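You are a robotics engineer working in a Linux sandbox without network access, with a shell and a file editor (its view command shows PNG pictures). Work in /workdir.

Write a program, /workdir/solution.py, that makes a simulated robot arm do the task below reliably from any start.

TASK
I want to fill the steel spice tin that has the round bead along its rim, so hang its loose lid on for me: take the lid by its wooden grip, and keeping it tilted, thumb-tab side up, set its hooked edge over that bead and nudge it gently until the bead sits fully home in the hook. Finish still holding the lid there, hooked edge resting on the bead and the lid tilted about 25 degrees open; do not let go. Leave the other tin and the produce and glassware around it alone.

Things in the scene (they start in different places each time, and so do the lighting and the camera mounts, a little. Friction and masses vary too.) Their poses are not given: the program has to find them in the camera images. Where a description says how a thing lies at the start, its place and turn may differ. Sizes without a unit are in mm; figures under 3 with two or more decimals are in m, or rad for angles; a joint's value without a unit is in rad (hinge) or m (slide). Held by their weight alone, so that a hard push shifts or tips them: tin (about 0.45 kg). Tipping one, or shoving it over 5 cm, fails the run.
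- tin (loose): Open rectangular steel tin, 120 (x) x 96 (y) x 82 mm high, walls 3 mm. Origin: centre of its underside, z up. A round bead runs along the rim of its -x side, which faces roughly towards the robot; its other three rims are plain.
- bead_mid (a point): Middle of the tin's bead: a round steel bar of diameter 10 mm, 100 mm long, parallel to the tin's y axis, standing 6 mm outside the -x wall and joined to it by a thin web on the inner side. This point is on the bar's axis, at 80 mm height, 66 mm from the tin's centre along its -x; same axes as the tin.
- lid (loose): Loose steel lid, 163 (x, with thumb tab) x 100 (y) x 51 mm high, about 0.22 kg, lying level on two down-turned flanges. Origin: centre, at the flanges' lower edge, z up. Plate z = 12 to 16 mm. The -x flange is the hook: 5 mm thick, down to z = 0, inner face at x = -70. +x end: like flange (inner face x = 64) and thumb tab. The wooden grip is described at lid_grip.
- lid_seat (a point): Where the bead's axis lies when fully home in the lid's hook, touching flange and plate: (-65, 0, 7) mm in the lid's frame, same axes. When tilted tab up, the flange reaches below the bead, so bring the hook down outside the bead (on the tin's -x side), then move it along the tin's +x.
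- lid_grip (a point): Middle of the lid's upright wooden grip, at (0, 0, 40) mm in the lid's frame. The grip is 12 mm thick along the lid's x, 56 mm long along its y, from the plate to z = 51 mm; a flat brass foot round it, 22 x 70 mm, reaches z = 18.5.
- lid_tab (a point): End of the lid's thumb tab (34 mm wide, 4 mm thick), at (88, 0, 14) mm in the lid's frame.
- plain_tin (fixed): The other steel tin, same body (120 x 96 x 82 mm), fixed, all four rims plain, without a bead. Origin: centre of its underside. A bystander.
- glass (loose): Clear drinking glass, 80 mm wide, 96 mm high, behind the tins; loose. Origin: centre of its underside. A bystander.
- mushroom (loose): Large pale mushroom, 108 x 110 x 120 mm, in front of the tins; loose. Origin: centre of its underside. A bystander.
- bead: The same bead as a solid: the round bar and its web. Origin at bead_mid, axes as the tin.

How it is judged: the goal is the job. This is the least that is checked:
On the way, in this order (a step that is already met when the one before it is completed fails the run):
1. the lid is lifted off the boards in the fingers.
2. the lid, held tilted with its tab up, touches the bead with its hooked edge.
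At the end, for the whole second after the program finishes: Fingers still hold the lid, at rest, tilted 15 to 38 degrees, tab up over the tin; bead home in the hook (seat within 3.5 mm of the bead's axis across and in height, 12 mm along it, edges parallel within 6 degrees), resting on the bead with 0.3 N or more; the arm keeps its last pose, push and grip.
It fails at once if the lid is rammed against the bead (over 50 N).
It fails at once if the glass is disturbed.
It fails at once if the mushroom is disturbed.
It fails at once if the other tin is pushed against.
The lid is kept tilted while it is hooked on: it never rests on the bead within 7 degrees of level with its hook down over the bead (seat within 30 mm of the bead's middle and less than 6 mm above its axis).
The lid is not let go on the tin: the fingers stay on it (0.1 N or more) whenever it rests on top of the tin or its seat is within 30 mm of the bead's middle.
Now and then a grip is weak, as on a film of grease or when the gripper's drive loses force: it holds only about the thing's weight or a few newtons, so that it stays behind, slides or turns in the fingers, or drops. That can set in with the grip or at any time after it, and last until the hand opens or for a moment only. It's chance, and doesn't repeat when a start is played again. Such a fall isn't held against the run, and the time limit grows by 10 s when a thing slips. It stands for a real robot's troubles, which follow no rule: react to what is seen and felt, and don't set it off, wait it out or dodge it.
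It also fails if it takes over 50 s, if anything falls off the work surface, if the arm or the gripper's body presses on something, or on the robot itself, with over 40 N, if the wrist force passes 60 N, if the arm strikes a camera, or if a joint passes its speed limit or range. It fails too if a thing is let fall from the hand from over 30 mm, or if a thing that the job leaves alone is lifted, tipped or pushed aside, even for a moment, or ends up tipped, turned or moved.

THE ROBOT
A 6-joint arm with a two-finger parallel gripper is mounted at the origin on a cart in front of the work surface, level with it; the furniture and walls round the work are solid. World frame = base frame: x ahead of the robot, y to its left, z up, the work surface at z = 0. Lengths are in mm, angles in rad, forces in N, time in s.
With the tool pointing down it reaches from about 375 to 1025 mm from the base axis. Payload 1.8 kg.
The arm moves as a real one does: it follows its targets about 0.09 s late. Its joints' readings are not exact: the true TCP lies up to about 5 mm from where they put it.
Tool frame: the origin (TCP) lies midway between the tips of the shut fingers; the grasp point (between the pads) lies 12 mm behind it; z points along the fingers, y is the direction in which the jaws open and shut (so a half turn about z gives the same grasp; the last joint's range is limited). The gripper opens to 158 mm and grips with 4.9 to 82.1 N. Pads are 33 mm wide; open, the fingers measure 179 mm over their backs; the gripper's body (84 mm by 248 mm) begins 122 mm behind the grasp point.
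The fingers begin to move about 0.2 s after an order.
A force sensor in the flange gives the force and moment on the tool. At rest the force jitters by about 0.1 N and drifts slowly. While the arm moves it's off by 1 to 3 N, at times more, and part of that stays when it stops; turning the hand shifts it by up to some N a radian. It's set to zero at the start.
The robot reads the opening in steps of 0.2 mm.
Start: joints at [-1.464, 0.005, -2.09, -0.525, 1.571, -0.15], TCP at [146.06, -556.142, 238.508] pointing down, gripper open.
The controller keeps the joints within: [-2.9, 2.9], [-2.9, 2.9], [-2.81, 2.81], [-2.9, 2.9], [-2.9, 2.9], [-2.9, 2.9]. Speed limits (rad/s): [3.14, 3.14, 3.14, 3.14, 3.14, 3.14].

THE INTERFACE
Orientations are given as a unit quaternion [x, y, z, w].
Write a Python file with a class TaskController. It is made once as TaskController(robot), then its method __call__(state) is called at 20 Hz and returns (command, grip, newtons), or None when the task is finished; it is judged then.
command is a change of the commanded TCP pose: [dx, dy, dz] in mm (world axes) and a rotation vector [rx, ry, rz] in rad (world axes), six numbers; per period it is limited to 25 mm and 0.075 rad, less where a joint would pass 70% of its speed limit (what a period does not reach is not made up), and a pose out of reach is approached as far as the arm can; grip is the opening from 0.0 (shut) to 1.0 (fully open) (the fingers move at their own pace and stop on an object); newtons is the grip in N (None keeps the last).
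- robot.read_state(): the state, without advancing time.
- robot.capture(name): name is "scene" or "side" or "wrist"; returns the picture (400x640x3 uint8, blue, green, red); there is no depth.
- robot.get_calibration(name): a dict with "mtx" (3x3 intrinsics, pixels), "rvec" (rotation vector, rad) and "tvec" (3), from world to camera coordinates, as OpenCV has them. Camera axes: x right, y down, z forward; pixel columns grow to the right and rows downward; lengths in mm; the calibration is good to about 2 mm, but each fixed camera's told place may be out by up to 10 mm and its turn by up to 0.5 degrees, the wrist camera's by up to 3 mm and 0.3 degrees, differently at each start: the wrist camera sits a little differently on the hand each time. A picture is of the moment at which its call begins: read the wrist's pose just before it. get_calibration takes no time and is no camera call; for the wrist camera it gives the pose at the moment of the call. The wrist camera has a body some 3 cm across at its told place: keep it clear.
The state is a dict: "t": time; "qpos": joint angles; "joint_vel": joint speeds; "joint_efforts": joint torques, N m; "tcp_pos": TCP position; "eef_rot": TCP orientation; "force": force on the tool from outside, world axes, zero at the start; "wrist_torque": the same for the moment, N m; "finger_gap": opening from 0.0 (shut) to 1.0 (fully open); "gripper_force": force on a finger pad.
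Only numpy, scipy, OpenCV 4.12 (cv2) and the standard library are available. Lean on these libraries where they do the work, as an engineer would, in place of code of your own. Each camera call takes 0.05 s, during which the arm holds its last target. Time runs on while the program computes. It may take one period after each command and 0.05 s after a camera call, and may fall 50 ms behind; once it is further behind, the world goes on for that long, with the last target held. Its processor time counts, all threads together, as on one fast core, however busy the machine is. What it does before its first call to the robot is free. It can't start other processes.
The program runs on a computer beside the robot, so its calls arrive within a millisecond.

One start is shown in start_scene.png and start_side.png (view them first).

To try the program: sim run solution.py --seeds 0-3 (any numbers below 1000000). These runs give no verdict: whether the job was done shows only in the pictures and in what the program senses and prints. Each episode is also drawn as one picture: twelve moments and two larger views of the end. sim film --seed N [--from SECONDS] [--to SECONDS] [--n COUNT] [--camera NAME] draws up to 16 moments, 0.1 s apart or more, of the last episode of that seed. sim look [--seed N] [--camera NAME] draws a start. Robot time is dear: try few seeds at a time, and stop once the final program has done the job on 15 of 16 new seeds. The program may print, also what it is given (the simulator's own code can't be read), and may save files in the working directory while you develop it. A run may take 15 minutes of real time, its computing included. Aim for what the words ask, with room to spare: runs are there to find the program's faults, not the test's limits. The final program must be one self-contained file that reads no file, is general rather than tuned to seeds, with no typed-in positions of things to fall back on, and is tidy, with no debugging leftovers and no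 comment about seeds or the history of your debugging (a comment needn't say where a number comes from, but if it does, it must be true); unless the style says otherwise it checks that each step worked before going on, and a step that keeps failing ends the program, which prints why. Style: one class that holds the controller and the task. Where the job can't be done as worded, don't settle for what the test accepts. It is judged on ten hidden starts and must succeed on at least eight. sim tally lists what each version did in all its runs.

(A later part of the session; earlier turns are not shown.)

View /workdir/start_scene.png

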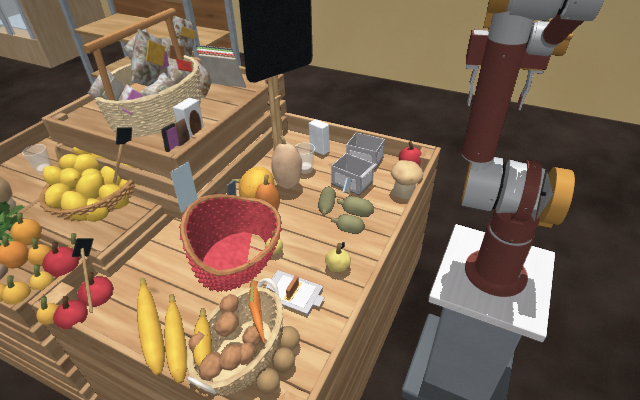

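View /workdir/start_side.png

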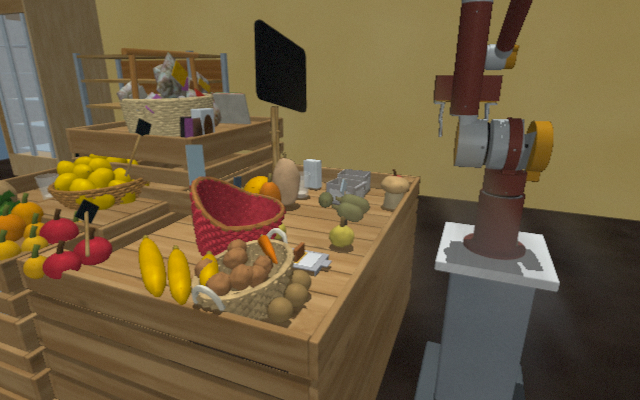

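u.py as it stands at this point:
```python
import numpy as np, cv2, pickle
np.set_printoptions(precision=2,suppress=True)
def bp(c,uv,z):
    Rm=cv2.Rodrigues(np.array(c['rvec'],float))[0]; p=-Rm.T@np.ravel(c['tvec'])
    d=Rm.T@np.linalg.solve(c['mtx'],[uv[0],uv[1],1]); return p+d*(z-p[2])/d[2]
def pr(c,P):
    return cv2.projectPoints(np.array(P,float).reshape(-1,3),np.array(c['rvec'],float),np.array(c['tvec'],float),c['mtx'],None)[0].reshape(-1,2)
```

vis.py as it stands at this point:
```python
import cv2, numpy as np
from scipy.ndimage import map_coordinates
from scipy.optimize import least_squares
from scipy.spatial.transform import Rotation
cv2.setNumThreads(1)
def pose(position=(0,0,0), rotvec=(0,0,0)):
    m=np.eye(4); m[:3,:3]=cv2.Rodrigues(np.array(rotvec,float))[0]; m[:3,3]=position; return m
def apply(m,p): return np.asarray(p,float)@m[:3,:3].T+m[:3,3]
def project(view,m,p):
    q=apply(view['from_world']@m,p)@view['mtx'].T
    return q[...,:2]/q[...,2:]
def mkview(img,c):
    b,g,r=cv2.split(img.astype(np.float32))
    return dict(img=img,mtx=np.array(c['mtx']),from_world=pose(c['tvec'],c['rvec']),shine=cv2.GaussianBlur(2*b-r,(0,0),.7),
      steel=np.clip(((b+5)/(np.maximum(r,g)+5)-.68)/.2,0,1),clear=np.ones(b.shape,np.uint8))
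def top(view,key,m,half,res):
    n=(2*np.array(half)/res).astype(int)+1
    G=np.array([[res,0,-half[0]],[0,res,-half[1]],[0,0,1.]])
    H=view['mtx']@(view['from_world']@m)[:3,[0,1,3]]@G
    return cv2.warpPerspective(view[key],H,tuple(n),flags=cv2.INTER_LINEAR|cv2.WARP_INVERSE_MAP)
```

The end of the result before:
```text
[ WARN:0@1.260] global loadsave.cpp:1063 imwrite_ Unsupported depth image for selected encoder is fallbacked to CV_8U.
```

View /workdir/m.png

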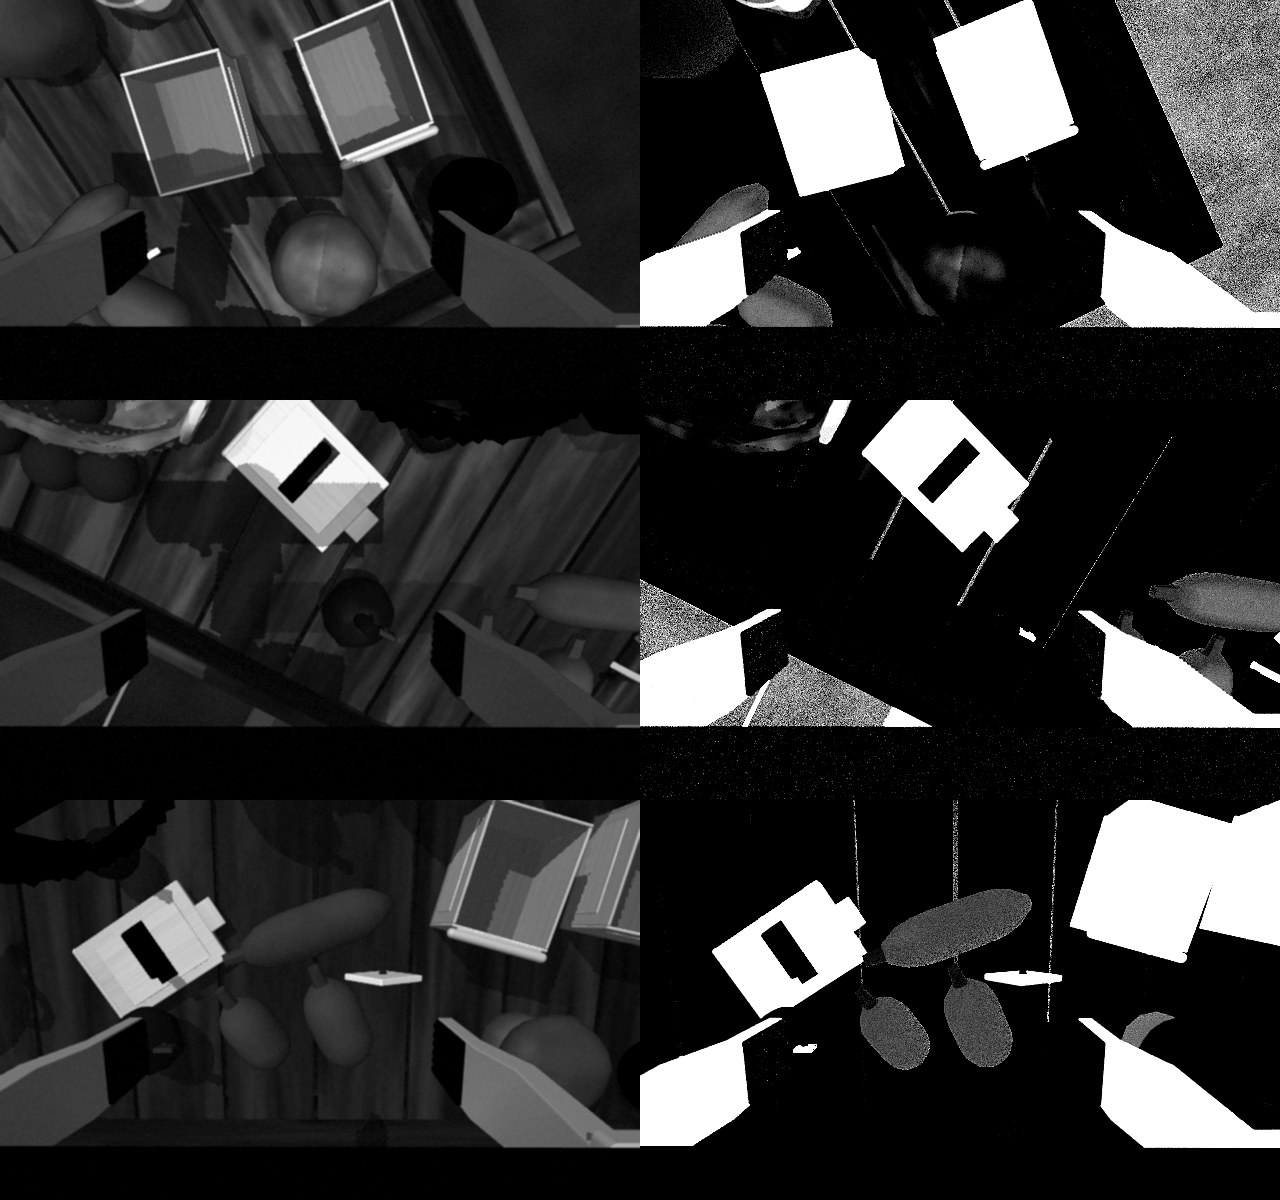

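```bash
cd /workdir; cat > solution.py <<'E'
"""Hang the loose lid on the bead of the spice tin and hold it there, tilted open."""
import itertools

import cv2
import numpy as np
from scipy.ndimage import map_coordinates
from scipy.optimize import least_squares

PERIOD = 0.05
JAW_SPAN = 158.0

BEAD = np.array([-66.0, 0.0, 80.0])
SEAT = np.array([-65.0, 0.0, 7.0])
RIM_Z = 82.0
PLATE_Z = 16.0
LID_OUTLINE = [(-75, -50), (69, -50), (69, -17), (88, -17), (88, 17), (69, 17), (69, 50), (-75, 50)]
TILT = np.radians(25.0)

GRASP_Z = 29.0
GRIP_FORCE = 60.0
CLEAR_Z = 175.0
SWEEP = (-0.45, 0.0, 0.45, 0.9)
MAP_STEP = 2.5


def pose(position=(0, 0, 0), rotvec=(0, 0, 0)):
    matrix = np.eye(4)
    matrix[:3, :3] = cv2.Rodrigues(np.array(rotvec, float))[0]
    matrix[:3, 3] = np.ravel(position)
    return matrix


def turn(yaw):
    return pose(rotvec=(0, 0, yaw))


def pointing_down(position, yaw):
    return pose(position, (0, 0, yaw)) @ pose(rotvec=(np.pi, 0, 0))


def transform(matrix, points):
    return np.asarray(points, float) @ matrix[:3, :3].T + matrix[:3, 3]


def rotvec_of(matrix):
    return Rotation.from_matrix(matrix[:3, :3]).as_rotvec()


def yaw_of(matrix):
    return np.arctan2(matrix[1, 0], matrix[0, 0])


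def azimuth_of(matrix):
    return np.arctan2(matrix[1, 3], matrix[0, 3])


def wrap(angle):
    return (angle + np.pi) % (2 * np.pi) - np.pi


def rectangle(half_x, half_y):
    return [(-half_x, -half_y), (half_x, -half_y), (half_x, half_y), (-half_x, half_y)]


from scipy.spatial.transform import Rotation
inv = np.linalg.inv


class TaskController:
    def __init__(self, robot):
        cv2.setNumThreads(1)
        self.lid_edges = np.vstack([self.edges(LID_OUTLINE, PLATE_Z),
                                    self.edges(rectangle(11, 35)[::-1], 18.5)])
        outer = self.edges(rectangle(60, 48), RIM_Z)
        self.tin_edges = np.vstack([self.edges(rectangle(57, 45)[::-1], RIM_Z), outer[outer[:, 0] > -59]])
        self.lid_templates = [(yaw, self.lid_template(yaw)) for yaw in np.radians(np.arange(0, 360, 10))]
        self.rim_templates = [(yaw, self.rim_template(yaw)) for yaw in np.radians(np.arange(0, 180, 4))]
        self.robot = robot
        self.state = robot.read_state()
        self.target = self.tool()
        self.opening = 1.0
        self.steps = self.run()

    def __call__(self, state):
        self.state = state
        try:
            return next(self.steps), self.opening, GRIP_FORCE
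        except StopIteration:
            return None
        except RuntimeError as reason:
            print(f"Stopped at {state['t']:.1f} s: {reason}")
            return None

    # ---- task
    def run(self):
        tin = yield from self.find_tin()
        lid = yield from self.find_lid(tin)
        yield from self.pick(lid, tin)
        yield from self.hook(tin)

    def lookout(self, azimuth):
        return pointing_down((560 * np.cos(azimuth), 560 * np.sin(azimuth), 330), azimuth)

    def find_tin(self):
        for azimuth in SWEEP:
            yield from self.move(self.lookout(azimuth))
            for tin in self.detect_tins(self.look()):
                yaw = azimuth_of(tin)
                yield from self.move(pointing_down(transform(pose(tin[:3, 3]) @ turn(yaw), (-45, 0, 200)), yaw))
                view = self.look()
                tin, share = self.fit_tin(view, tin)
                print('tin', tin[:3, 3], np.degrees(yaw_of(tin)), share, self.bead_share(view, tin))
                if share > 0.6 and self.bead_share(view, tin) > 0.7:
                    return tin
        raise RuntimeError("no tin with a bead was found")

    def find_lid(self, tin):
        for azimuth in SWEEP[2:]:
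            yield from self.move(self.lookout(azimuth))
            lid = self.detect_lid(self.look())
            if lid is not None:
                return lid
        raise RuntimeError("the lid was not found")

    def hooked(self, tin, offset=(0, 0, 0)):
        return tin @ pose(BEAD + offset, (0, -TILT, 0)) @ pose(-SEAT)

    def wrist_angle(self, tool):
        return wrap(azimuth_of(tool) - yaw_of(tool) - 0.17)

    def pick(self, lid, tin):
        def cost(grasp):
            here, there = self.wrist_angle(lid @ grasp), self.wrist_angle(self.hooked(tin) @ grasp)
            return abs(here - self.wrist_angle(self.target)) + abs(there - here) + 100 * (abs(here) > 2.7)
        grasp = min((pointing_down((0, 0, GRASP_Z), yaw) for yaw in (np.pi / 2, -np.pi / 2)), key=cost)
        yield from self.move(pose((0, 0, CLEAR_Z - GRASP_Z)) @ lid @ grasp)
        lid, share = self.fit_lid(self.look(), lid, (10, 10, 5, 0.01, 0.01, 0.1))
        print('lid', lid[:3, 3], np.degrees(rotvec_of(lid)), share)
        lid = pose((*lid[:2, 3], 0)) @ turn(yaw_of(lid))
        yield from self.set_jaws(44)
        yield from self.move(lid @ grasp, speed=200)
        self.look()
        yield from self.set_jaws(0)
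        self.held = inv(self.tool()) @ lid
        self.check()
        yield from self.move(pose((0, 0, 30)) @ self.target, speed=100)
        self.check()
        yield from self.move(pose((0, 0, CLEAR_Z - GRASP_Z - 30)) @ self.target, speed=200)
        self.check()

    def check(self):
        view = self.look()
        lid, share = self.fit_lid(view, view['tool'] @ self.held, (10, 10, 10, .2, .2, .2))
        new = inv(view['tool']) @ lid
        d = inv(self.held) @ new
        print('held %.2f' % self.state['t'], d[:3, 3], np.degrees(rotvec_of(d)), share, self.state['gripper_force'], self.state['finger_gap'] * JAW_SPAN, self.state['force'])
        self.held = new
        return view

    def hook(self, tin):
        side = np.sign(inv(self.held)[1, 0])
        yield from self.move(self.hooked(tin, (15, -50 * side, 70)) @ inv(self.held), speed=350)
        yield from self.move(self.hooked(tin, (15, -50 * side, 40)) @ inv(self.held), speed=150)
        view = self.check()
        self.hide(view, view['tool'] @ self.held, [(x, y, z) for x, y in LID_OUTLINE for z in (0, PLATE_Z)])
        new, share = self.fit_tin(view, tin)
        d = inv(tin) @ new
        print('tin again', d[:3, 3], np.degrees(rotvec_of(d)), share, self.state['qpos'])
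        tin = new
        yield from self.move(self.hooked(tin, (-7.5, 0, 22)) @ inv(self.held), speed=150)
        yield from self.move(self.hooked(tin, (-7.5, 0, 2)) @ inv(self.held), speed=60)
        self.check()
        yield from self.wait(.3)
        goal = self.hooked(tin)
        def seat():
            return transform(inv(goal), transform(self.tool() @ self.held, SEAT)) - SEAT
        f0 = self.state['force'].copy()
        def F(): return goal[:3, :3].T @ (self.state['force'] - f0)
        for i in range(50):
            yield self.step(pose((0, 0, -.2)) @ self.target)
            print('d', seat(), F())
            if F()[2] > 2: break
        for i in range(5):
            yield self.step(self.target); print('w', seat(), F())
        for i in range(4):
            yield self.step(pose(goal[:3, 2] * .2) @ self.target); print('u', seat(), F())
        for i in range(60):
            yield self.step(pose(goal[:3, 0] * .25) @ self.target); print('s', seat(), F())
            if seat()[0] > 2: break
        for i in range(5):
            yield self.step(self.target); print('w', seat(), F())
        for i in range(50):
            yield self.step(pose((0, 0, -.1)) @ self.target)
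            print('d', seat(), F())
            if F()[2] > 3: break
        for i in range(25):
            yield self.step(self.target)
            if i % 3 == 0: print('w', seat(), F())
        self.check()

    # ---- motion
    def tool(self):
        return pose(self.state["tcp_pos"], Rotation.from_quat(self.state["eef_rot"]).as_rotvec())

    def step(self, target):
        command = np.r_[target[:3, 3] - self.target[:3, 3], rotvec_of(target @ inv(self.target))]
        self.target = target
        return command

    def wait(self, seconds):
        for _ in range(round(seconds / PERIOD)):
            yield np.zeros(6)

    def move(self, goal, speed=450.0):
        start = self.target
        spin = azimuth_of(goal) - azimuth_of(start) - self.wrist_angle(goal) + self.wrist_angle(start)
        lean = rotvec_of(inv(turn(spin) @ start) @ goal)
        shift = goal[:3, 3] - start[:3, 3]
        distance = np.linalg.norm(shift)
        seconds = max(1.5 * distance / speed, 1.5 * np.hypot(spin, np.linalg.norm(lean)) / 1.3,
                      np.sqrt(6 * distance / 1500), 0.2)
        count = int(np.ceil(seconds / PERIOD))
        for a in np.arange(1, count + 1) / count:
            a = a * a * (3 - 2 * a)
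            target = turn(a * spin) @ start @ pose(rotvec=a * lean)
            target[:3, 3] = start[:3, 3] + a * shift
            yield self.step(target)
        yield from self.wait(0.35)
        self.target = self.tool()

    def set_jaws(self, gap):
        self.opening = gap / JAW_SPAN
        yield from self.wait(0.3)
        for _ in range(60):
            before = self.state["finger_gap"]
            yield from self.wait(0.1)
            if abs(self.state["finger_gap"] - before) * JAW_SPAN < 0.3:
                return

    # ---- vision
    def look(self):
        self.state = self.robot.read_state()
        calibration = self.robot.get_calibration("wrist")
        image = self.robot.capture("wrist")
        return self.make_view(image, calibration)

    def make_view(self, image, calibration):
        blue, green, red = cv2.split(image.astype(np.float32))
        view = {"mtx": np.array(calibration["mtx"]),
                "from_world": pose(calibration["tvec"], calibration["rvec"]),
                "tool": self.tool(),
                "shine": cv2.GaussianBlur(2 * blue - red, (0, 0), 0.7),
                "steel": np.clip((blue / (np.maximum(red, green) + 1) - 0.68) / 0.2, 0, 1),
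                "clear": np.ones(blue.shape, np.float32)}
        half = self.state["finger_gap"] * JAW_SPAN / 2
        self.hide(view, view["tool"], list(itertools.product((-42, 44), (-124, 124), (-134,))) + [(-100, -124, -134), (-100, 124, -134)])
        for side in (-1, 1):
            self.hide(view, view["tool"], [(x, side * y, z) for x in (-19, 19) for y, z in
                                           ((half - 3, 2), (half + 12, 2), (half + 25, -60), (half - 3, -45), (half + 20, -134))])
        return view

    def project(self, view, frame, points):
        rays = transform(view["from_world"] @ frame, points) @ view["mtx"].T
        return rays[..., :2] / rays[..., 2:]

    def hide(self, view, frame, corners):
        hull = cv2.convexHull(np.round(self.project(view, frame, corners)).astype(np.int32))
        cv2.fillConvexPoly(view["clear"], hull, 0)
        cv2.polylines(view["clear"], [hull], True, 0, 7)

    @staticmethod
    def sample(image, pixels):
        return map_coordinates(image, [pixels[..., 1], pixels[..., 0]], order=1)

    @staticmethod
    def edges(polygon, z):
        rows = []
        for a, b in zip(np.array(polygon, float), np.roll(polygon, -1, axis=0)):
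            length = np.linalg.norm(b - a)
            along = (b - a) / length
            for s in np.linspace(3, length - 3, int(length / 4)):
                rows.append((*(a + s * along), z, -along[1], along[0], 0))
        return np.array(rows)

    @staticmethod
    def drawn(polygon, yaw, size):
        points = transform(turn(yaw), [(x, y, 0) for x, y in polygon])[:, :2] / MAP_STEP + size // 2
        canvas = np.zeros((size, size), np.uint8)
        cv2.fillPoly(canvas, [np.round(points * 16).astype(np.int32)], 255, cv2.LINE_AA, 4)
        return canvas.astype(np.float32) / 255

    def lid_template(self, yaw):
        lid, foot, around = (self.drawn(p, yaw, 101) for p in (LID_OUTLINE, rectangle(11, 35), rectangle(100, 62)))
        plate, around = lid - foot, around - lid
        return plate / plate.sum() - 0.5 * foot / foot.sum() - 0.7 * around / around.sum()

    def rim_template(self, yaw):
        rim = self.drawn(rectangle(59.5, 47.5), yaw, 67) - self.drawn(rectangle(55.5, 43.5), yaw, 67)
        return rim / rim.sum()

    def top_view(self, view, image, z):
        centre = view["tool"][:3, 3]
        corner = np.array([centre[0] - 350, centre[1] - 350, z])
        plane = view["from_world"] @ pose(corner) @ np.diag([MAP_STEP, MAP_STEP, 1, 1])
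        size = int(700 / MAP_STEP)
        return corner, cv2.warpPerspective(image * view["clear"], view["mtx"] @ plane[:3, [0, 1, 3]], (size, size),
                                           flags=cv2.INTER_LINEAR | cv2.WARP_INVERSE_MAP)

    def peaks(self, image, corner, templates, weight, count):
        scores = np.array([cv2.filter2D(image, -1, t, borderType=cv2.BORDER_CONSTANT) for _, t in templates])
        best = scores.max(axis=0) * weight
        for _ in range(count):
            _, score, _, (u, v) = cv2.minMaxLoc(best)
            yield score, pose((corner[0] + u * MAP_STEP, corner[1] + v * MAP_STEP, 0),
                              (0, 0, templates[scores[:, v, u].argmax()][0]))
            cv2.circle(best, (u, v), int(60 / MAP_STEP), 0, -1)

    def detect_tins(self, view):
        ridge = cv2.morphologyEx(view["shine"], cv2.MORPH_TOPHAT, np.ones((9, 9), np.uint8))
        corner, ridge = self.top_view(view, np.clip(ridge / 30, 0, 1) * view["steel"], RIM_Z)
        inside = cv2.blur(self.top_view(view, view["steel"], RIM_Z)[1], (33, 33))
        tins = []
        for score, tin in self.peaks(ridge, corner, self.rim_templates, inside, 3):
            if np.cos(yaw_of(tin) - azimuth_of(tin)) < 0:
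                tin = tin @ turn(np.pi)
            tin, share = self.fit_tin(view, tin)
            print(' cand', round(score, 2), tin[:3, 3], np.degrees(yaw_of(tin)), share, self.bead_share(view, tin))
            if score > 0.2 and share > 0.5:
                tins.append(tin)
        return sorted(tins, key=lambda tin: -self.bead_share(view, tin))

    def bead_share(self, view, tin):
        axis = BEAD + np.outer(np.linspace(-42, 42, 30), (0, 1, 0)) + (-1, 0, 0)
        return self.sample(view["steel"] * view["clear"], self.project(view, tin, axis)).mean()

    def detect_lid(self, view):
        corner, steel = self.top_view(view, view["steel"], PLATE_Z)
        for score, lid in self.peaks(steel, corner, self.lid_templates, 1.0, 2):
            fits = [self.fit_lid(view, lid @ turn(flip), (10, 10, 5, 0.01, 0.01, 0.1)) for flip in (0, np.pi)]
            print(' lid cand', round(score, 2), [(f[0][:3, 3], np.degrees(yaw_of(f[0])), f[1]) for f in fits])
            lid, share = max(fits, key=lambda fit: fit[1])
            if score > 0.4 and share > 0.6:
                return pose((*lid[:2, 3], 0)) @ turn(yaw_of(lid))
        return None

    def fit_tin(self, view, tin):
        return self.fit(view, self.tin_edges, tin, (10, 10, 5, 0.005, 0.005, 0.1))

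    def fit_lid(self, view, lid, freedom):
        return self.fit(view, self.lid_edges, lid, freedom)

    def fit(self, view, edges, guess, freedom, reaches=(12, 6, 3)):
        points, inward = edges[:, :3], edges[:, 3:]
        along = np.cross(inward, (0, 0, 1))
        freedom = np.array(freedom)
        change = np.zeros(6)

        def placed(x):
            return guess @ pose((x * freedom)[:3], (x * freedom)[3:])

        for reach in reaches:
            frame = placed(change)
            pixels = self.project(view, frame, points)
            normal = (self.project(view, frame, points + along) - pixels)[:, ::-1] * (1, -1)
            normal /= np.linalg.norm(normal, axis=1, keepdims=True)
            offsets = np.arange(-reach, reach + 0.1, 0.25)
            line = pixels[:, None] + offsets[:, None] * normal[:, None]
            rise = self.sample(view["shine"], line + normal[:, None]) - self.sample(view["shine"], line - normal[:, None])
            rise *= self.sample(view["clear"], line)
            best = (rise * np.exp(-(offsets / reach) ** 2 * .7)).argmax(axis=1)
            visible = self.sample(view["clear"], pixels) > 0.99
            rows = np.arange(len(best))
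            used = visible & (rise[rows, best] > 12)
            if used.sum() < 20:
                return guess, 0.0
            found, normal = line[rows, best][used], normal[used]

            def misfit(x):
                return np.sum((self.project(view, placed(x), points[used]) - found) * normal, axis=1)

            change = least_squares(lambda x: np.r_[misfit(x), x], change, loss="cauchy", f_scale=reach / 5,
                                   max_nfev=12, ftol=1e-3).x
        self.dbg = (pixels[visible], found, misfit(change))
        return placed(change), np.sum(np.abs(misfit(change)) < 1.2) / max(visible.sum(), 0.4 * len(points))
E
cat > off.py <<'E'
import glob,pickle,time,numpy as np,cv2,sys
import solution as S
np.set_printoptions(precision=2,suppress=True)
class Rb:
    def read_state(s): return dict(tcp_pos=np.zeros(3),eef_rot=[0,0,0,1])
T=S.TaskController(Rb())
def view(s):
    T.state=s[3]; return T.make_view(s[1],s[2])
def draw(img,v,z=1):
    im=img.copy(); im[v['clear']<.5]=im[v['clear']<.5]//2+np.uint8([80,0,0])
    im=cv2.resize(im,None,fx=z,fy=z,interpolation=cv2.INTER_CUBIC)
    for f,r in zip(T.dbg[1],T.dbg[2]): cv2.circle(im,tuple(np.round((f+.5)*z-.5).astype(int)),1,(0,255,0) if abs(r)<1.2 else (0,0,255),-1)
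    return im
if __name__=='__main__':
  o=[]
  for f in sorted(glob.glob('d/p1_*')):
    sh=pickle.load(open(f,'rb'))[0]
    for s in sh[2:7]:
        t=time.process_time(); v=view(s); t1=time.process_time(); ts=T.detect_tins(v); t2=time.process_time(); l=T.detect_lid(v); print('time',t1-t,t2-t1,time.process_time()-t2)
        if l is not None: T.fit_lid(v,l,(10,10,5,.01,.01,.1))
        elif ts: T.fit_tin(v,ts[0])
        o.append(draw(s[1],v))
  cv2.imwrite('m.png',np.vstack([np.hstack([o[i],o[i+5]]) for i in (1,2,4)]))
E
python3 off.py
```

View /workdir/m.png

```text
 cand 0.76 [ 541.41 -354.69    1.64] -6.871814500364397 0.994475138121547 1.0
 cand 0.61 [ 586.42 -189.46    0.31] -14.516992316267894 1.0 0.0014865382
 cand 0.17 [ 477.9  -346.89    1.86] -6.858749527583979 0.33879781420765026 0.000449521
 lid cand 0.33 [(array([ 529.12, -354.86,   52.47]), np.float64(173.07598214595285), np.float64(0.5352941176470588)), (array([ 543.63, -357.46,   49.94]), np.float64(-6.747112894746005), np.float64(0.6209150326797386))]
 lid cand 0.25 [(array([ 577.04, -181.34,   47.82]), np.float64(165.51880086989468), np.float64(0.5426829268292683)), (array([ 592.8 , -179.13,   27.93]), np.float64(-10.781272283180213), np.float64(0.48554913294797686))]
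time 0.02136444000000015 0.5626754190000001 0.601600736
 cand 0.59 [ 541.5  -354.41    1.63] -6.909655854847066 0.9057971014492754 1.0
 cand 0.51 [ 586.61 -189.28    0.24] -14.575246737165854 1.0 0.0
 cand 0.16 [ 476.98 -346.62    1.6 ] -6.845727015732182 0.34868421052631576 0.0
 lid cand 0.27 [(array([ 531.94, -355.52,  -20.61]), np.float64(-6.688997133464158), np.float64(0.39751552795031053)), (array([ 541.52, -349.52,   -1.04]), np.float64(172.88091844877565), np.float64(0.30718954248366015))]
 lid cand 0.26 [(array([ 589.19, -196.06,   -4.28]), np.float64(164.0021278564541), np.float64(0.44508670520231214)), (array([ 593.32, -200.32,    5.36]), np.float64(-14.487632305939686), np.float64(0.45664739884393063))]
time 0.005111161999999947 0.47295497100000006 0.5048765339999997
 cand 0.59 [ 588.85 -187.97    2.01] -14.654391566028716 1.0 0.0
 cand 0.22 [ 537.3  -280.77    6.42] -104.49170508165483 0.2619047619047619 0.9
 cand 0.14 [ 570.48 -238.17   20.67] -104.61773155957795 0.43333333333333335 1.0
 lid cand 0.6 [(array([523.93, 286.48,  -3.55]), np.float64(-105.68139772311717), np.float64(0.8888888888888888)), (array([522.39, 285.32,  -8.03]), np.float64(75.7737619719752), np.float64(0.7956204379562044))]
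time 0.00450732199999937 0.5212471820000006 0.3523036289999997
 cand 0.12 [510.05 283.82  25.26] 74.23764360364103 0.35365853658536583 0.32911804
 cand 0.05 [552.56 331.71  10.24] -16.03322509640126 0.26744186046511625 0.12025594
 cand 0.04 [481.09 231.43  33.56] -16.073447233100538 0.15819209039548024 0.0
 lid cand 0.78 [(array([525.81, 288.03,   0.62]), np.float64(-105.7176994658621), np.float64(1.0)), (array([527.69, 292.97,   1.35]), np.float64(73.76494858327978), np.float64(0.75))]
time 0.0038570220000000432 0.46145877500000054 0.33120680700000005
 cand 0.06 [532.92 279.92  10.52] 81.13507189989382 0.19811320754716982 0.35884252
 cand 0.03 [497.7  237.2    0.35] 74.32804162343243 0.1781609195402299 0.0
 cand 0.02 [476.1  292.76   3.9 ] 76.22810861156044 0.1301775147928994 0.18440151
 lid cand 0.65 [(array([525.88, 288.02,   0.11]), np.float64(-105.80569275897439), np.float64(1.0)), (array([527.38, 292.81,  10.08]), np.float64(73.00938872380839), np.float64(0.8257575757575758))]
time 0.004183421999999659 0.473539669 0.42587120000000045
 cand 0.58 [ 585.02 -206.95   -0.7 ] -15.041890773415426 1.0 1.0
 cand 0.38 [ 586.25 -350.59    2.12] -11.797382279501168 1.0 0.010158148
 cand 0.13 [ 549.95 -298.03   30.8 ] -14.843204113305342 0.3695652173913043 0.008724128
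 lid cand 0.35 [(array([ 590.02, -289.76,    1.04]), np.float64(77.78070481036755), np.float64(0.2254335260115607)), (array([ 589.37, -289.85,   10.26]), np.float64(-101.54626865575685), np.float64(0.24277456647398843))]
 lid cand 0.28 [(array([ 580.02, -196.11,   34.94]), np.float64(167.22084468166275), np.float64(0.5549132947976878)), (array([ 586.34, -197.44,   32.94]), np.float64(-13.267442996814745), np.float64(0.5895953757225434))]
time 0.004516051999999604 0.516244081 0.5197061199999995
 cand 0.52 [ 584.88 -207.38    0.22] -15.062622027729692 1.0 0.911052
 cand 0.22 [ 571.64 -359.56   29.41] -101.79356922179602 0.6631578947368421 0.0
 cand 0.13 [ 563.79 -300.14   18.26] -14.940341611302323 0.48905109489051096 8.505738e-05
 lid cand 0.41 [(array([ 591.16, -289.46,   12.79]), np.float64(-102.42565935885656), np.float64(0.2679738562091503)), (array([ 590.75, -289.41,   14.61]), np.float64(77.99856022595718), np.float64(0.2582781456953642))]
 lid cand 0.27 [(array([ 625.4 , -358.5 ,   -0.06]), np.float64(168.0713460939594), np.float64(0.2638888888888889)), (array([ 623.35, -367.73,    0.  ]), np.float64(-30.000000000000004), 0.0)]
time 0.0057542719999990055 0.4659907150000002 0.4173948440000004
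 cand 0.56 [ 587.49 -207.72    3.24] -15.06434518273641 1.0 1.0
 cand 0.17 [ 590.76 -278.65   -9.18] -98.3183754076751 0.2773722627737226 1.0
 cand 0.16 [521.5  140.76  11.23] -57.69884359608724 0.26666666666666666 0.0
 lid cand 0.8 [(array([511.89, 166.16,  -3.01]), np.float64(-57.42360401579948), np.float64(0.8846153846153846)), (array([508.55, 171.2 ,  -2.23]), np.float64(122.44037781994723), np.float64(0.7564102564102564))]
time 0.004403491999999787 0.46070927399999917 0.34680571400000026
 cand 0.15 [514.66 186.88  13.92] -57.87824552093148 0.28804347826086957 0.0
 cand 0.04 [482.66 241.37   0.15] -57.57945195590705 0.15760869565217392 0.0077949753
 cand 0.04 [539.79 128.78 -48.54] -57.71646640854315 0.32065217391304346 1.0
 lid cand 0.84 [(array([515.82, 165.24,   0.95]), np.float64(-57.722435027877935), np.float64(0.7398843930635838)), (array([513.81, 168.12,   1.73]), np.float64(122.51973886596932), np.float64(0.6416184971098265))]
time 0.008350215000000105 0.47747271299999916 0.352891627
 cand 0.08 [514.76 187.51  -5.5 ] -57.91395388024537 0.329608938547486 0.0
 cand 0.02 [482.96 246.6    0.39] -57.72260303907136 0.125 0.012775685
 cand 0.02 [510.17 122.95 -25.64] 59.0094000962588 0.0859375 0.0
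 lid cand 0.85 [(array([515.65, 165.9 ,   0.29]), np.float64(-57.739100965654934), np.float64(0.7108433734939759)), (array([512.77, 169.74,   5.41]), np.float64(122.71981218983127), np.float64(0.6484848484848484))]
time 0.004180372000000432 0.4724796680000001 0.39926584899999895
```

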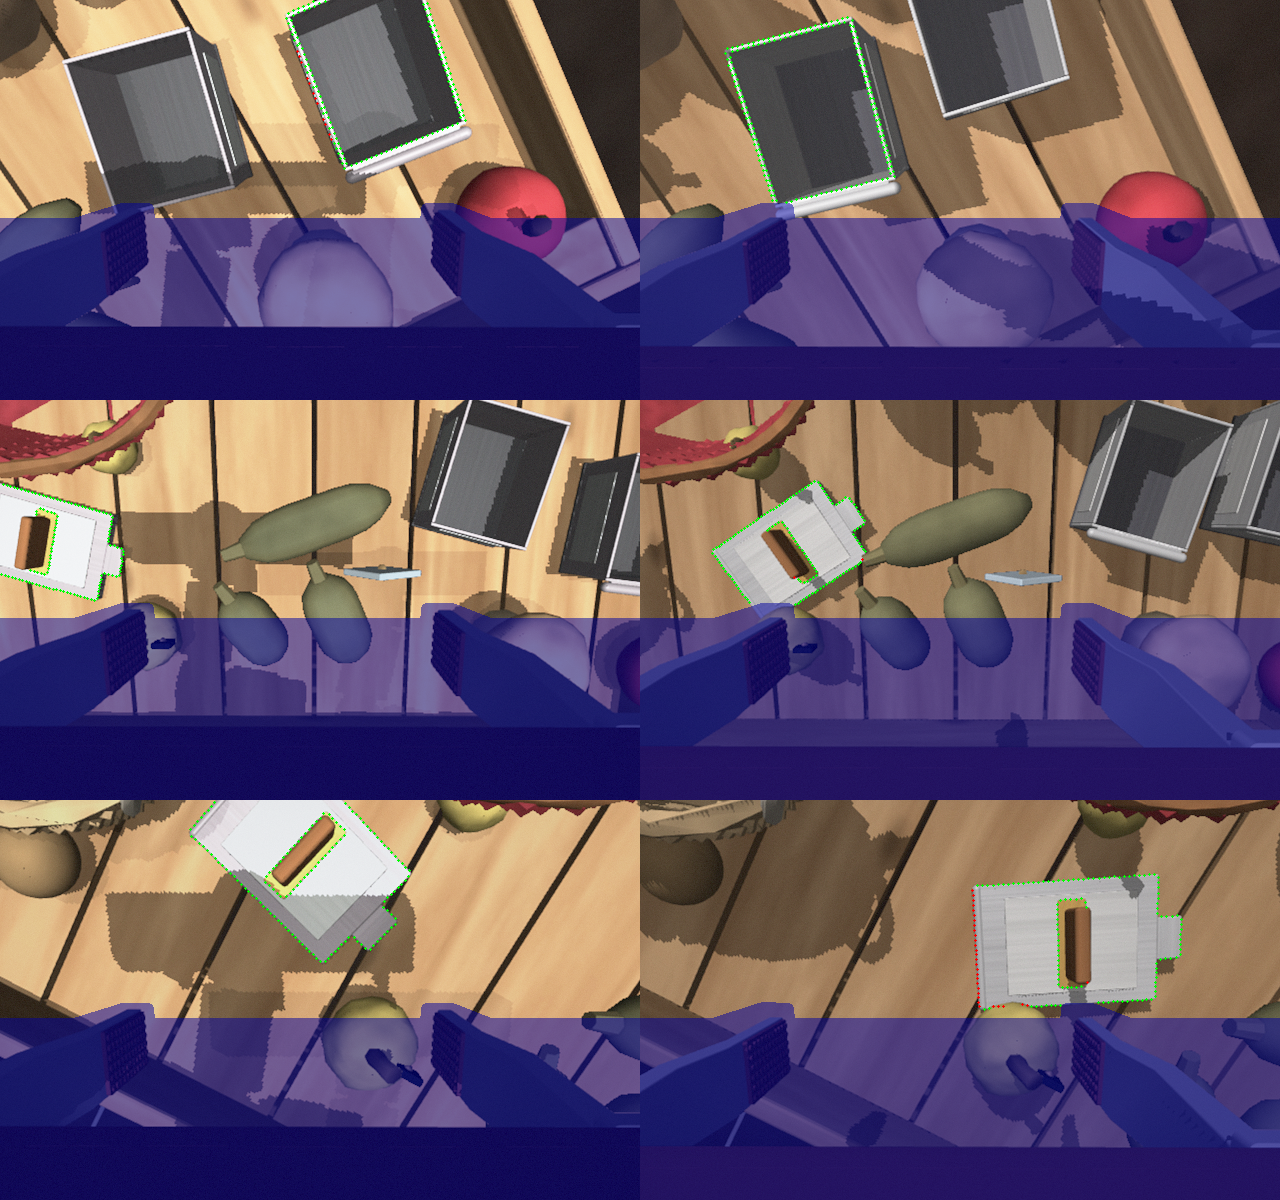

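```bash
cd /workdir; python3 - <<'E'
import re
s=open('solution.py').read()
s=s.replace('''        self.hide(view, view["tool"], list(itertools.product((-42, 44), (-124, 124), (-134,))) + [(-100, -124, -134), (-100, 124, -134)])
''','''        view["clear"][BODY_ROW:] = 0
''').replace("MAP_STEP = 2.5","MAP_STEP = 2.5\nBODY_ROW = 312").replace("import itertools\n\n","")
a=s.index("    def fit(self")
s=s[:a]+'''    def fit(self, view, edges, guess, freedom, reaches=(12, 6, 3)):
        points, inward = edges[:, :3], edges[:, 3:]
        along = np.cross(inward, (0, 0, 1))
        freedom = np.array(freedom)
        change = np.zeros(6)

        def placed(x):
            return guess @ pose((x * freedom)[:3], (x * freedom)[3:])

        for reach in reaches:
            frame = placed(change)
            pixels = self.project(view, frame, points)
            normal = (self.project(view, frame, points + along) - pixels)[:, ::-1] * (1, -1)
            normal /= np.linalg.norm(normal, axis=1, keepdims=True)
            offsets = np.linspace(-reach, reach, 12 * 3 + 1)
            line = pixels[:, None] + offsets[:, None] * normal[:, None]
            rise = self.sample(view["shine"], line + normal[:, None]) - self.sample(view["shine"], line - normal[:, None])
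            rise *= self.sample(view["clear"], line)
            best = (rise * np.exp(-(offsets / reach) ** 2 * .7)).argmax(axis=1)
            visible = self.sample(view["clear"], pixels) > 0.99
            used = visible & (rise[np.arange(len(best)), best] > 12)
            if used.sum() < 20:
                return guess, 0.0
            slopes = np.stack([np.sum((self.project(view, placed(change + 0.01 * axis), points) - pixels) * normal, axis=1)
                               for axis in np.eye(6)], axis=1) / 0.01
            matrix = np.vstack([slopes[used], np.eye(6)])
            wanted = np.r_[offsets[best][used], -change]
            result = least_squares(lambda x: matrix @ x - wanted, np.zeros(6), lambda x: matrix.copy(),
                                   loss="cauchy", f_scale=reach / 5, max_nfev=15, ftol=1e-3)
            change = change + result.x
        self.dbg = (pixels[visible], line[np.arange(len(best)), best][used], result.fun[:-6], edges[used])
        return placed(change), np.sum(np.abs(result.fun[:-6]) < 1.2) / max(visible.sum(), 0.4 * len(points))
'''
s=s.replace('''return map_coordinates(image, [pixels[..., 1], pixels[..., 0]], order=1)''','''grid = pixels.astype(np.float32).reshape(len(pixels), -1, 2)
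        return cv2.remap(image, grid, None, cv2.INTER_LINEAR).reshape(pixels.shape[:-1])''').replace("from scipy.ndimage import map_coordinates\n","")
open('solution.py','w').write(s)
E
cat > o2.py <<'E'
from off import *
A,B=[pickle.load(open(f,'rb'))[0] for f in sorted(glob.glob('d/p1_*'))]
for s in A[5],A[6],B[5],B[6]:
    v=view(s); l=T.detect_lid(v)
    t=time.process_time(); e=T.lid_edges; l,sh=T.fit(v,e[e[:,0]>-74],l,(10,10,5,.01,.01,.1)); print(time.process_time()-t,l[:3,3],sh)
    for y in (-40,-20,0,20,40):
        xs=np.arange(-80,-69,.5); print(y,T.sample(v['shine'],T.project(v,l,[(x,y,16) for x in xs])).round().astype(int))
    print(xs, S.transform(S.inv(v['from_world']@l),[0,0,0]))
from u import bp
print(S.transform(S.inv(l),[421,169,39]))
E
python3 o2.py
```

```text
 lid cand 0.78 [(array([525.86, 288.07,   0.51]), np.float64(-105.70069535187265), np.float64(1.0)), (array([528.17, 293.85,  -3.96]), np.float64(73.92725267816597), np.float64(0.7935483870967742))]
0.014159477000000198 [526.12 287.27  -2.2 ] 1.0
-40 [ 33  34  36  39  53  74 101 132 160 182 198 211 219 219 216 209 204 204
 211 217 222 222]
-20 [ 49  50  51  55  66  84 111 142 167 187 203 216 221 221 214 206 199 202
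 209 217 220 222]
0 [ 45  44  43  51  65  90 122 157 185 204 222 230 234 232 224 216 212 220
 228 236 240 243]
20 [  0   0   0   9  46  97 137 163 185 206 220 232 234 232 225 220 219 225
 233 240 243 244]
40 [0 0 0 0 0 0 0 0 0 0 0 0 0 0 0 0 0 0 0 0 0 0]
[-80.  -79.5 -79.  -78.5 -78.  -77.5 -77.  -76.5 -76.  -75.5 -75.  -74.5
 -74.  -73.5 -73.  -72.5 -72.  -71.5 -71.  -70.5 -70.  -69.5] [ 43.12 -31.27 474.94]
 lid cand 0.65 [(array([525.86, 288.02,   0.16]), np.float64(-105.81061766917743), np.float64(1.0)), (array([527.57, 292.91,   7.04]), np.float64(73.06180002839955), np.float64(0.8345864661654135))]
0.013815946000000245 [526.   287.51  -1.8 ] 1.0
-40 [ 29  30  29  29  37  59  96 134 160 177 191 205 216 218 208 194 186 187
 195 202 205 206]
-20 [  7  27  39  41  48  70 102 136 160 177 191 204 215 214 203 187 178 184
 195 201 204 203]
0 [0 0 0 0 0 0 0 0 0 0 0 0 0 0 0 0 0 0 0 0 0 0]
20 [0 0 0 0 0 0 0 0 0 0 0 0 0 0 0 0 0 0 0 0 0 0]
40 [0 0 0 0 0 0 0 0 0 0 0 0 0 0 0 0 0 0 0 0 0 0]
[-80.  -79.5 -79.  -78.5 -78.  -77.5 -77.  -76.5 -76.  -75.5 -75.  -74.5
 -74.  -73.5 -73.  -72.5 -72.  -71.5 -71.  -70.5 -70.  -69.5] [ 42.28 -29.83 364.73]
 lid cand 0.84 [(array([515.78, 165.32,   1.11]), np.float64(-57.705495347096104), np.float64(0.7572254335260116)), (array([513.83, 168.08,   1.56]), np.float64(122.53022417305564), np.float64(0.630057803468208))]
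0.013631376000000195 [516.19 164.52  -1.21] 0.9121621621621622
-40 [ 31  36  41  64  90 116 141 161 174 184 189 193 190 188 183 178 179 181
 184 189 192 193]
-20 [ 28  34  40  62  87 114 142 163 176 186 190 193 190 187 182 177 180 182
 187 192 195 196]
0 [ 23  30  39  61  88 115 142 162 174 184 188 190 189 187 182 178 177 177
 180 184 185 187]
20 [ 17  24  33  55  84 112 139 161 174 184 190 194 192 189 184 179 181 184
 190 195 198 199]
40 [ 19  24  34  54  84 112 138 161 174 184 189 194 192 190 185 180 183 186
 192 198 202 203]
[-80.  -79.5 -79.  -78.5 -78.  -77.5 -77.  -76.5 -76.  -75.5 -75.  -74.5
 -74.  -73.5 -73.  -72.5 -72.  -71.5 -71.  -70.5 -70.  -69.5] [-92.14  19.65 474.13]
 lid cand 0.85 [(array([515.61, 165.95,   0.41]), np.float64(-57.72507999505548), np.float64(0.7048192771084337)), (array([512.87, 169.64,   5.11]), np.float64(122.7040881261557), np.float64(0.6484848484848484))]
0.01303395599999968 [515.95 165.32  -0.96] 0.8309859154929577
-40 [ 26  26  27  38  61  92 120 144 156 165 170 171 171 169 165 160 160 161
 166 170 172 174]
-20 [ 27  28  32  49  71 103 128 147 157 164 169 172 173 170 165 160 159 161
 168 174 177 178]
0 [ 20  20  25  37  67  97 130 146 159 167 171 175 174 172 166 160 156 158
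 161 166 167 168]
20 [ 15  16  21  36  63  96 123 145 157 165 170 175 175 173 166 161 159 162
 168 176 180 182]
40 [ 18  18  22  41  69 104 131 148 158 165 170 174 175 172 166 160 162 167
 176 182 186 187]
[-80.  -79.5 -79.  -78.5 -78.  -77.5 -77.  -76.5 -76.  -75.5 -75.  -74.5
 -74.  -73.5 -73.  -72.5 -72.  -71.5 -71.  -70.5 -70.  -69.5] [-88.83  22.16 364.51]
[-53.41 -78.36  40.4 ]
```

```bash
cd /workdir; sed -i 's/(-75, -50), (69, -50)/(-77.2, -50), (69, -50)/; s/(69, 50), (-75, 50)/(69, 50), (-77.2, 50)/' solution.py
cat > tail.txt <<'E'


import pickle, time as _time
np.set_printoptions(precision=2, suppress=True, linewidth=170)
_Base = TaskController
class TaskController(_Base):
    def __init__(s, robot):
        s._shots = []; s._log = []
        super().__init__(robot)
        s._tag = '%s_%d' % (TAG, int(_time.time() * 1000) % 10**8)
    def make_view(s, image, calibration):
        s._shots.append(('wrist', image, calibration, s.state))
        return super().make_view(image, calibration)
    def __call__(s, state):
        s._log.append((state, s.target.copy()))
        r = super().__call__(state)
        if r is None:
            print('saved', s._tag)
            pickle.dump((s._shots, s._log), open('d/%s.pkl' % s._tag, 'wb'))
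        return r
E
cat > dev.sh <<'E'
#!/bin/bash
(cat solution.py; echo "TAG='$1'"; cat tail.txt; [ -n "$3" ] && cat $3) > dev.py; sim run dev.py --seeds $2
E
chmod +x dev.sh; ./dev.sh a 11
```

```text
seed 11: ran (28.1 s, 0.05 s of it while the program computed)
  peaks (forces smoothed over 0.04 s; joint_speed as a share of its limit): {'wrist_N': 2.91, 'joint_speed': 0.42}
  printed:
     cand 0.68 [ 584.79 -207.58   -0.39] -15.04525991212025 1.0 1.0
     cand 0.66 [ 585.55 -354.65    0.75] -11.86902576341038 1.0 0.010182046
     cand 0.14 [ 644.27 -223.49   -1.46] -15.463288822353567 0.40217391304347827 1.0
    tin [ 585.69 -207.44    0.65] -15.034238106300647 1.0 1.0
     lid cand 0.83 [(array([515.92, 164.03,  -0.68]), np.float64(-57.897584228993004), np.float64(0.9707602339181286)), (array([515.95, 164.16,  -0.16]), np.float64(122.086792360397), np.float64(0.6727272727272727))]
    lid [515.36 164.66  -2.21] [  0.02  -0.29 -57.81] 0.9653179190751445
    held 9.40 [ 3.23  0.23 -1.66] [ 0.1  -0.64 -0.16] 0.9900990099009901 59.960147738456726 11.8650114010641 [1.42 1.8  2.91]
    held 10.25 [ -0.65   1.49 -29.54] [-0.05 -0.39 -0.  ] 1.0 0.0 0.46835571319989866 [1.73 1.08 0.7 ]
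    held 11.55 [   1.98   -2.43 -110.57] [-11.47  -9.15  -0.86] 0.6557377049180327 0.0 0.46835571319989866 [ 1.64  1.41 -0.4 ]
    held 14.70 [ 0.76 21.32  3.88] [ 28.79   6.38 -10.55] 0.25874125874125875 0.0 0.46835571319989866 [0.07 2.79 1.58]
    tin again [ 4.96 -1.52  0.09] [0.   0.   0.07] 0.7880434782608695 [-0.78 -0.09 -2.12 -0.58  1.87 -2.13]
    held 17.25 [  -0.39 -107.32 -207.28] [-50.65 -21.44  13.76] 0.27631578947368424 0.0 0.46835571319989866 [ 0.1   3.06 -0.5 ]
    d [  -4.42 -125.17 -220.07] [0.02 0.14 0.2 ]
    d [  -4.64 -125.14 -220.14] [-0.02 -0.46  0.14]
    d [  -4.46 -125.15 -220.08] [0.24 0.02 0.69]
    d [  -4.33 -125.18 -220.04] [-0.23  0.03  0.57]
    d [  -3.9  -125.14 -220.03] [-0.44 -0.08  0.61]
    d [  -3.54 -125.23 -219.94] [-0.12 -0.36  1.03]
    d [  -3.47 -125.12 -220.02] [-0.26 -0.01  0.48]
    d [  -3.5  -125.18 -220.16] [-0.06 -0.34  0.62]
    d [  -3.83 -125.19 -220.49] [-0.11 -0.22  0.63]
    d [  -4.26 -125.16 -220.83] [-0.4  -0.23  0.68]
    d [  -4.55 -125.14 -221.15] [-0.54 -0.31  0.38]
    d [  -4.75 -125.19 -221.41] [-0.29 -0.32  0.15]
    d [  -4.91 -125.14 -221.67] [-0.24  0.27  0.3 ]
    d [  -5.08 -125.17 -221.91] [-0.16 -0.14  0.61]
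    d [  -5.21 -125.16 -222.13] [-0.04 -0.32  0.46]
    d [  -5.35 -125.15 -222.35] [-0.16 -0.02  0.49]
    d [  -5.46 -125.16 -222.55] [-0.8  -0.43  0.46]
    d [  -5.56 -125.15 -222.75] [-0.11 -0.    0.94]
    d [  -5.65 -125.15 -222.93] [-0.2 -0.2  0.6]
    d [  -5.75 -125.16 -223.12] [-0.33  0.03  0.95]
    d [  -5.83 -125.15 -223.31] [-0.23  0.38  0.84]
    d [  -5.92 -125.16 -223.49] [-0.03 -0.11  0.62]
    d [  -6.   -125.16 -223.67] [-0.22  0.21  1.41]
    d [  -6.08 -125.15 -223.85] [-0.54  0.24  0.93]
    d [  -6.17 -125.15 -224.03] [-0.33  0.3   1.15]
    d [  -6.25 -125.15 -224.22] [-0.35  0.26  1.57]
    d [  -6.34 -125.15 -224.4 ] [-0.17  0.41  1.34]
    d [  -6.43 -125.15 -224.58] [-0.79  0.13  1.35]
    d [  -6.51 -125.15 -224.76] [-0.6   0.34  1.25]
    d [  -6.59 -125.15 -224.94] [-0.34  0.02  1.06]
    d [  -6.68 -125.15 -225.12] [-0.39  0.63  1.38]
    d [  -6.76 -125.15 -225.3 ] [-0.26  0.1   1.62]
    d [  -6.85 -125.15 -225.48] [-0.18  0.17  1.13]
    d [  -6.94 -125.15 -225.66] [0.06 0.72 1.38]
    d [  -7.02 -125.15 -225.85] [-0.42  0.36  1.37]
    d [  -7.1  -125.15 -226.03] [-0.39  0.57  1.08]
    d [  -7.19 -125.14 -226.21] [-0.68  0.48  1.31]
    d [  -7.27 -125.15 -226.39] [-0.2   0.71  1.16]
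    d [  -7.35 -125.14 -226.57] [-0.35  0.1   1.57]
    d [  -7.43 -125.14 -226.75] [-0.3   0.57  1.33]
    d [  -7.53 -125.15 -226.93] [0.33 0.3  1.08]
    d [  -7.6  -125.14 -227.11] [-0.1   0.19  0.83]
    d [  -7.69 -125.14 -227.29] [-0.06 -0.26  1.12]
    d [  -7.78 -125.14 -227.48] [ 0.04 -0.15  0.99]
    d [  -7.86 -125.14 -227.66] [-0.04 -0.29  1.18]
    d [  -7.95 -125.14 -227.84] [ 0.12 -0.45  1.26]
    d [  -8.03 -125.14 -228.02] [ 0.14 -0.3   1.16]
    d [  -8.11 -125.14 -228.2 ] [-0.24 -0.22  1.1 ]
    d [  -8.2  -125.15 -228.38] [ 0.06 -0.36  1.16]
    d [  -8.28 -125.14 -228.56] [-0.13 -0.22  0.91]
    w [  -8.38 -125.14 -228.75] [-0.15 -0.3   0.94]
    w [  -8.59 -125.14 -228.89] [ 0.28 -0.16  1.05]
    w [  -8.65 -125.13 -228.93] [-0.19  0.21  0.82]
    w [  -8.48 -125.13 -228.88] [-0.41  0.01  0.86]
    w [  -8.41 -125.16 -228.86] [-0.31  0.01  1.34]
    u [  -8.51 -125.13 -228.9 ] [-0.16 -0.38  0.75]
    u [  -8.51 -125.13 -228.9 ] [-0.27 -0.3   0.63]
    u [  -8.42 -125.15 -228.87] [-0.59 -0.12  1.04]
    u [  -8.47 -125.13 -228.89] [-0.11 -0.27  0.74]
    s [  -8.51 -125.14 -228.89] [-0.31 -0.14  1.19]
    s [  -8.46 -125.14 -228.88] [-0.21 -0.21  0.89]
    s [  -8.44 -125.14 -228.88] [-0.26 -0.33  0.9 ]
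    s [  -8.5  -125.14 -228.89] [-0.3  -0.    0.84]
    s [  -8.51 -125.11 -228.9 ] [-0.35  0.17  1.26]
    s [  -8.46 -125.13 -228.88] [-0.45  0.06  1.18]
    s [  -8.49 -125.13 -228.89] [-0.78 -0.28  1.38]
    s [  -9.21 -125.12 -228.99] [-0.76  0.13  1.53]
    s [  -9.98 -124.99 -229.18] [-0.98  0.22  1.49]
    s [  -9.32 -125.11 -228.94] [-1.07  0.15  1.43]
    s [  -7.74 -125.13 -228.54] [-1.44  0.57  1.32]
    s [  -6.61 -125.15 -228.27] [-0.06  0.61  1.68]
    s [  -6.01 -125.19 -228.1 ] [-0.24  0.79  0.97]
    s [  -5.5  -125.1  -227.98] [-0.33  1.08  1.31]
    s [  -4.95 -125.19 -227.81] [-0.04  0.46  1.21]
    s [  -4.37 -125.16 -227.67] [-0.39  0.39  1.02]
    s [  -3.83 -125.15 -227.53] [-0.64 -0.13  1.09]
    s [  -3.37 -125.18 -227.4 ] [-0.47 -0.02  1.53]
    s [  -2.91 -125.17 -227.28] [-0.52  0.24  0.92]
    s [  -2.45 -125.18 -227.16] [-0.91 -0.06  0.75]
    s [  -1.97 -125.22 -227.07] [-1.18 -0.45  1.32]
    s [  -1.89 -125.16 -227.24] [-1.28  0.56  1.1 ]
    s [  -2.16 -125.24 -227.44] [-1.55  0.05  1.24]
    s [  -2.27 -125.11 -227.65] [-1.16  0.31  1.18]
    s [  -2.2  -125.22 -227.74] [-0.91  0.04  1.21]
    s [  -2.04 -125.18 -227.84] [-1.15  0.07  1.34]
    s [  -1.88 -125.16 -227.91] [-1.19  0.37  1.19]
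    s [  -1.72 -125.21 -227.96] [-1.08  0.26  1.29]
    s [  -1.53 -125.17 -228.01] [-1.51  0.41  1.95]
    s [  -1.31 -125.19 -228.02] [-1.3   0.58  1.02]
    s [  -1.09 -125.2  -228.04] [-0.82  0.03  1.08]
    s [  -0.86 -125.19 -228.06] [-0.48  0.25  1.18]
    s [  -0.62 -125.21 -228.06] [-0.53  0.23  1.65]
    s [  -0.38 -125.2  -228.07] [-0.54  0.21  0.67]
    s [  -0.13 -125.2  -228.07] [-1.43  0.59  0.9 ]
    s [   0.11 -125.21 -228.07] [-0.69  0.49  1.06]
    s [   0.36 -125.2  -228.07] [-0.66  0.2   0.97]
    s [   0.6  -125.21 -228.07] [-0.2   0.26  0.64]
    s [   0.86 -125.21 -228.07] [-0.27  0.28  0.94]
    s [   1.1  -125.21 -228.07] [-0.49  0.26  0.85]
    s [   1.35 -125.22 -228.07] [-0.78  0.31  1.09]
    s [   1.61 -125.22 -228.07] [-0.37  0.01  1.07]
    s [   1.86 -125.22 -228.07] [-0.28  0.31  0.86]
    s [   2.11 -125.22 -228.07] [-0.51  0.29  0.72]
    w [   2.36 -125.22 -228.07] [-0.26  0.27  0.99]
    w [   2.58 -125.25 -228.05] [0.2  0.56 0.95]
    w [   2.63 -125.24 -228.04] [-0.54  0.13  0.75]
    w [   2.53 -125.2  -228.08] [-0.32  0.52  1.02]
    w [   2.5  -125.24 -228.07] [-0.68  0.08  0.98]
    d [   2.56 -125.22 -228.06] [-0.65  0.03  1.01]
    d [   2.55 -125.22 -228.07] [-0.32 -0.11  0.79]
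    d [   2.5  -125.24 -228.07] [-0.29  0.03  1.  ]
    d [   2.52 -125.22 -228.13] [-0.52 -0.22  1.22]
    d [   2.1  -125.26 -228.35] [-0.09 -0.05  1.21]
    d [   1.64 -125.23 -228.56] [-0.87 -0.12  0.62]
    d [   1.64 -125.16 -228.66] [-0.6   0.57  0.94]
    d [   1.55 -125.3  -228.69] [-0.72  0.26  1.07]
    d [   1.23 -125.15 -228.88] [-0.42  0.31  0.88]
    d [   1.08 -125.22 -228.96] [-0.81  0.11  0.68]
    d [   1.04 -125.25 -229.02] [-0.59  0.26  0.81]
    d [   0.84 -125.19 -229.14] [-0.74  0.18  1.24]
    d [   0.61 -125.22 -229.25] [-0.94  0.8   1.19]
    d [   0.59 -125.2  -229.33] [-0.82  0.67  0.72]
    d [   1.31 -125.18 -229.31] [-0.75  0.66  0.93]
    d [   2.27 -125.26 -229.17] [-1.27  0.25  1.35]
    d [   2.78 -125.25 -229.15] [-0.93  0.1   0.94]
    d [   2.93 -125.21 -229.24] [-0.84 -0.11  0.99]
    d [   3.21 -125.25 -229.26] [-1.03  0.24  0.95]
    d [   3.59 -125.25 -229.26] [-1.18  0.23  1.01]
    d [   3.81 -125.24 -229.3 ] [-0.74 -0.17  0.93]
    d [   3.89 -125.27 -229.37] [-0.6   0.25  1.06]
    d [   3.34 -125.26 -229.57] [-0.64  0.25  1.09]
    d [   2.53 -125.18 -229.88] [-1.09  0.42  0.87]
    d [   2.05 -125.26 -230.05] [-0.33  0.1   0.93]
    d [   1.93 -125.2  -230.18] [-0.63  0.49  1.44]
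    d [   1.84 -125.23 -230.26] [-0.53  0.05  0.97]
    d [   1.73 -125.24 -230.37] [-0.59  0.65  1.52]
    d [   1.59 -125.21 -230.49] [-0.56  0.52  1.54]
    d [   1.48 -125.24 -230.59] [-0.43  0.51  1.8 ]
    d [   1.39 -125.22 -230.7 ] [-0.87  0.28  1.23]
    d [   1.34 -125.22 -230.79] [-0.56  0.22  1.41]
    d [   1.27 -125.23 -230.88] [-0.65 -0.13  1.73]
    d [   1.21 -125.21 -230.98] [-1.07 -0.08  1.65]
    d [   1.15 -125.23 -231.08] [-0.92 -0.4   1.58]
    d [   1.1  -125.22 -231.17] [-1.   -0.11  1.43]
    d [   1.06 -125.22 -231.26] [-1.21 -0.36  0.95]
    d [   1.01 -125.22 -231.36] [-1.03 -0.05  0.87]
    d [   0.96 -125.22 -231.45] [-0.8  -0.5   0.68]
    d [   0.91 -125.22 -231.54] [-0.9  -0.16  1.22]
    d [   0.86 -125.22 -231.63] [-0.92 -0.3   0.72]
    d [   0.83 -125.22 -231.72] [-0.55 -0.07  0.78]
    d [   0.78 -125.22 -231.81] [-0.48 -0.3   0.76]
    d [   0.74 -125.22 -231.9 ] [-0.41 -0.43  0.64]
    d [   0.7  -125.22 -231.99] [-0.43 -0.79  0.56]
    d [   0.66 -125.22 -232.08] [-0.54 -0.58  0.67]
    d [   0.62 -125.21 -232.17] [-0.41 -0.86  1.19]
    d [   0.57 -125.22 -232.26] [-0.56 -0.86  0.91]
    d [   0.52 -125.22 -232.36] [-0.69 -0.6   1.14]
    d [   0.48 -125.23 -232.44] [-0.96 -0.7   1.28]
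    w [   0.51 -124.95 -232.57] [-0.65 -0.88  1.21]
    w [   0.5  -124.74 -232.66] [-0.37 -0.23  1.69]
    w [   0.49 -124.75 -232.66] [-0.26 -0.69  1.7 ]
    w [   0.49 -124.76 -232.66] [-0.26 -0.6   1.75]
    w [   0.5  -124.77 -232.66] [-0.03 -0.4   1.53]
    w [   0.51 -124.79 -232.65] [-0.17 -0.59  1.58]
    w [   0.51 -124.79 -232.65] [-0.46 -0.79  1.68]
    w [   0.5  -124.79 -232.65] [-0.66 -0.6   1.6 ]
    w [   0.5  -124.78 -232.65] [-0.51 -0.53  1.69]
    held 26.75 [-20.63  -1.37 -12.93] [-1.88 34.56 14.54] 0.29333333333333333 0.0 0.46835571319989866 [-0.29  3.27  0.12]
    saved a_17378058
seed 11 drawn, picture: /workdir/pics/film_4_11.png
1 run
```

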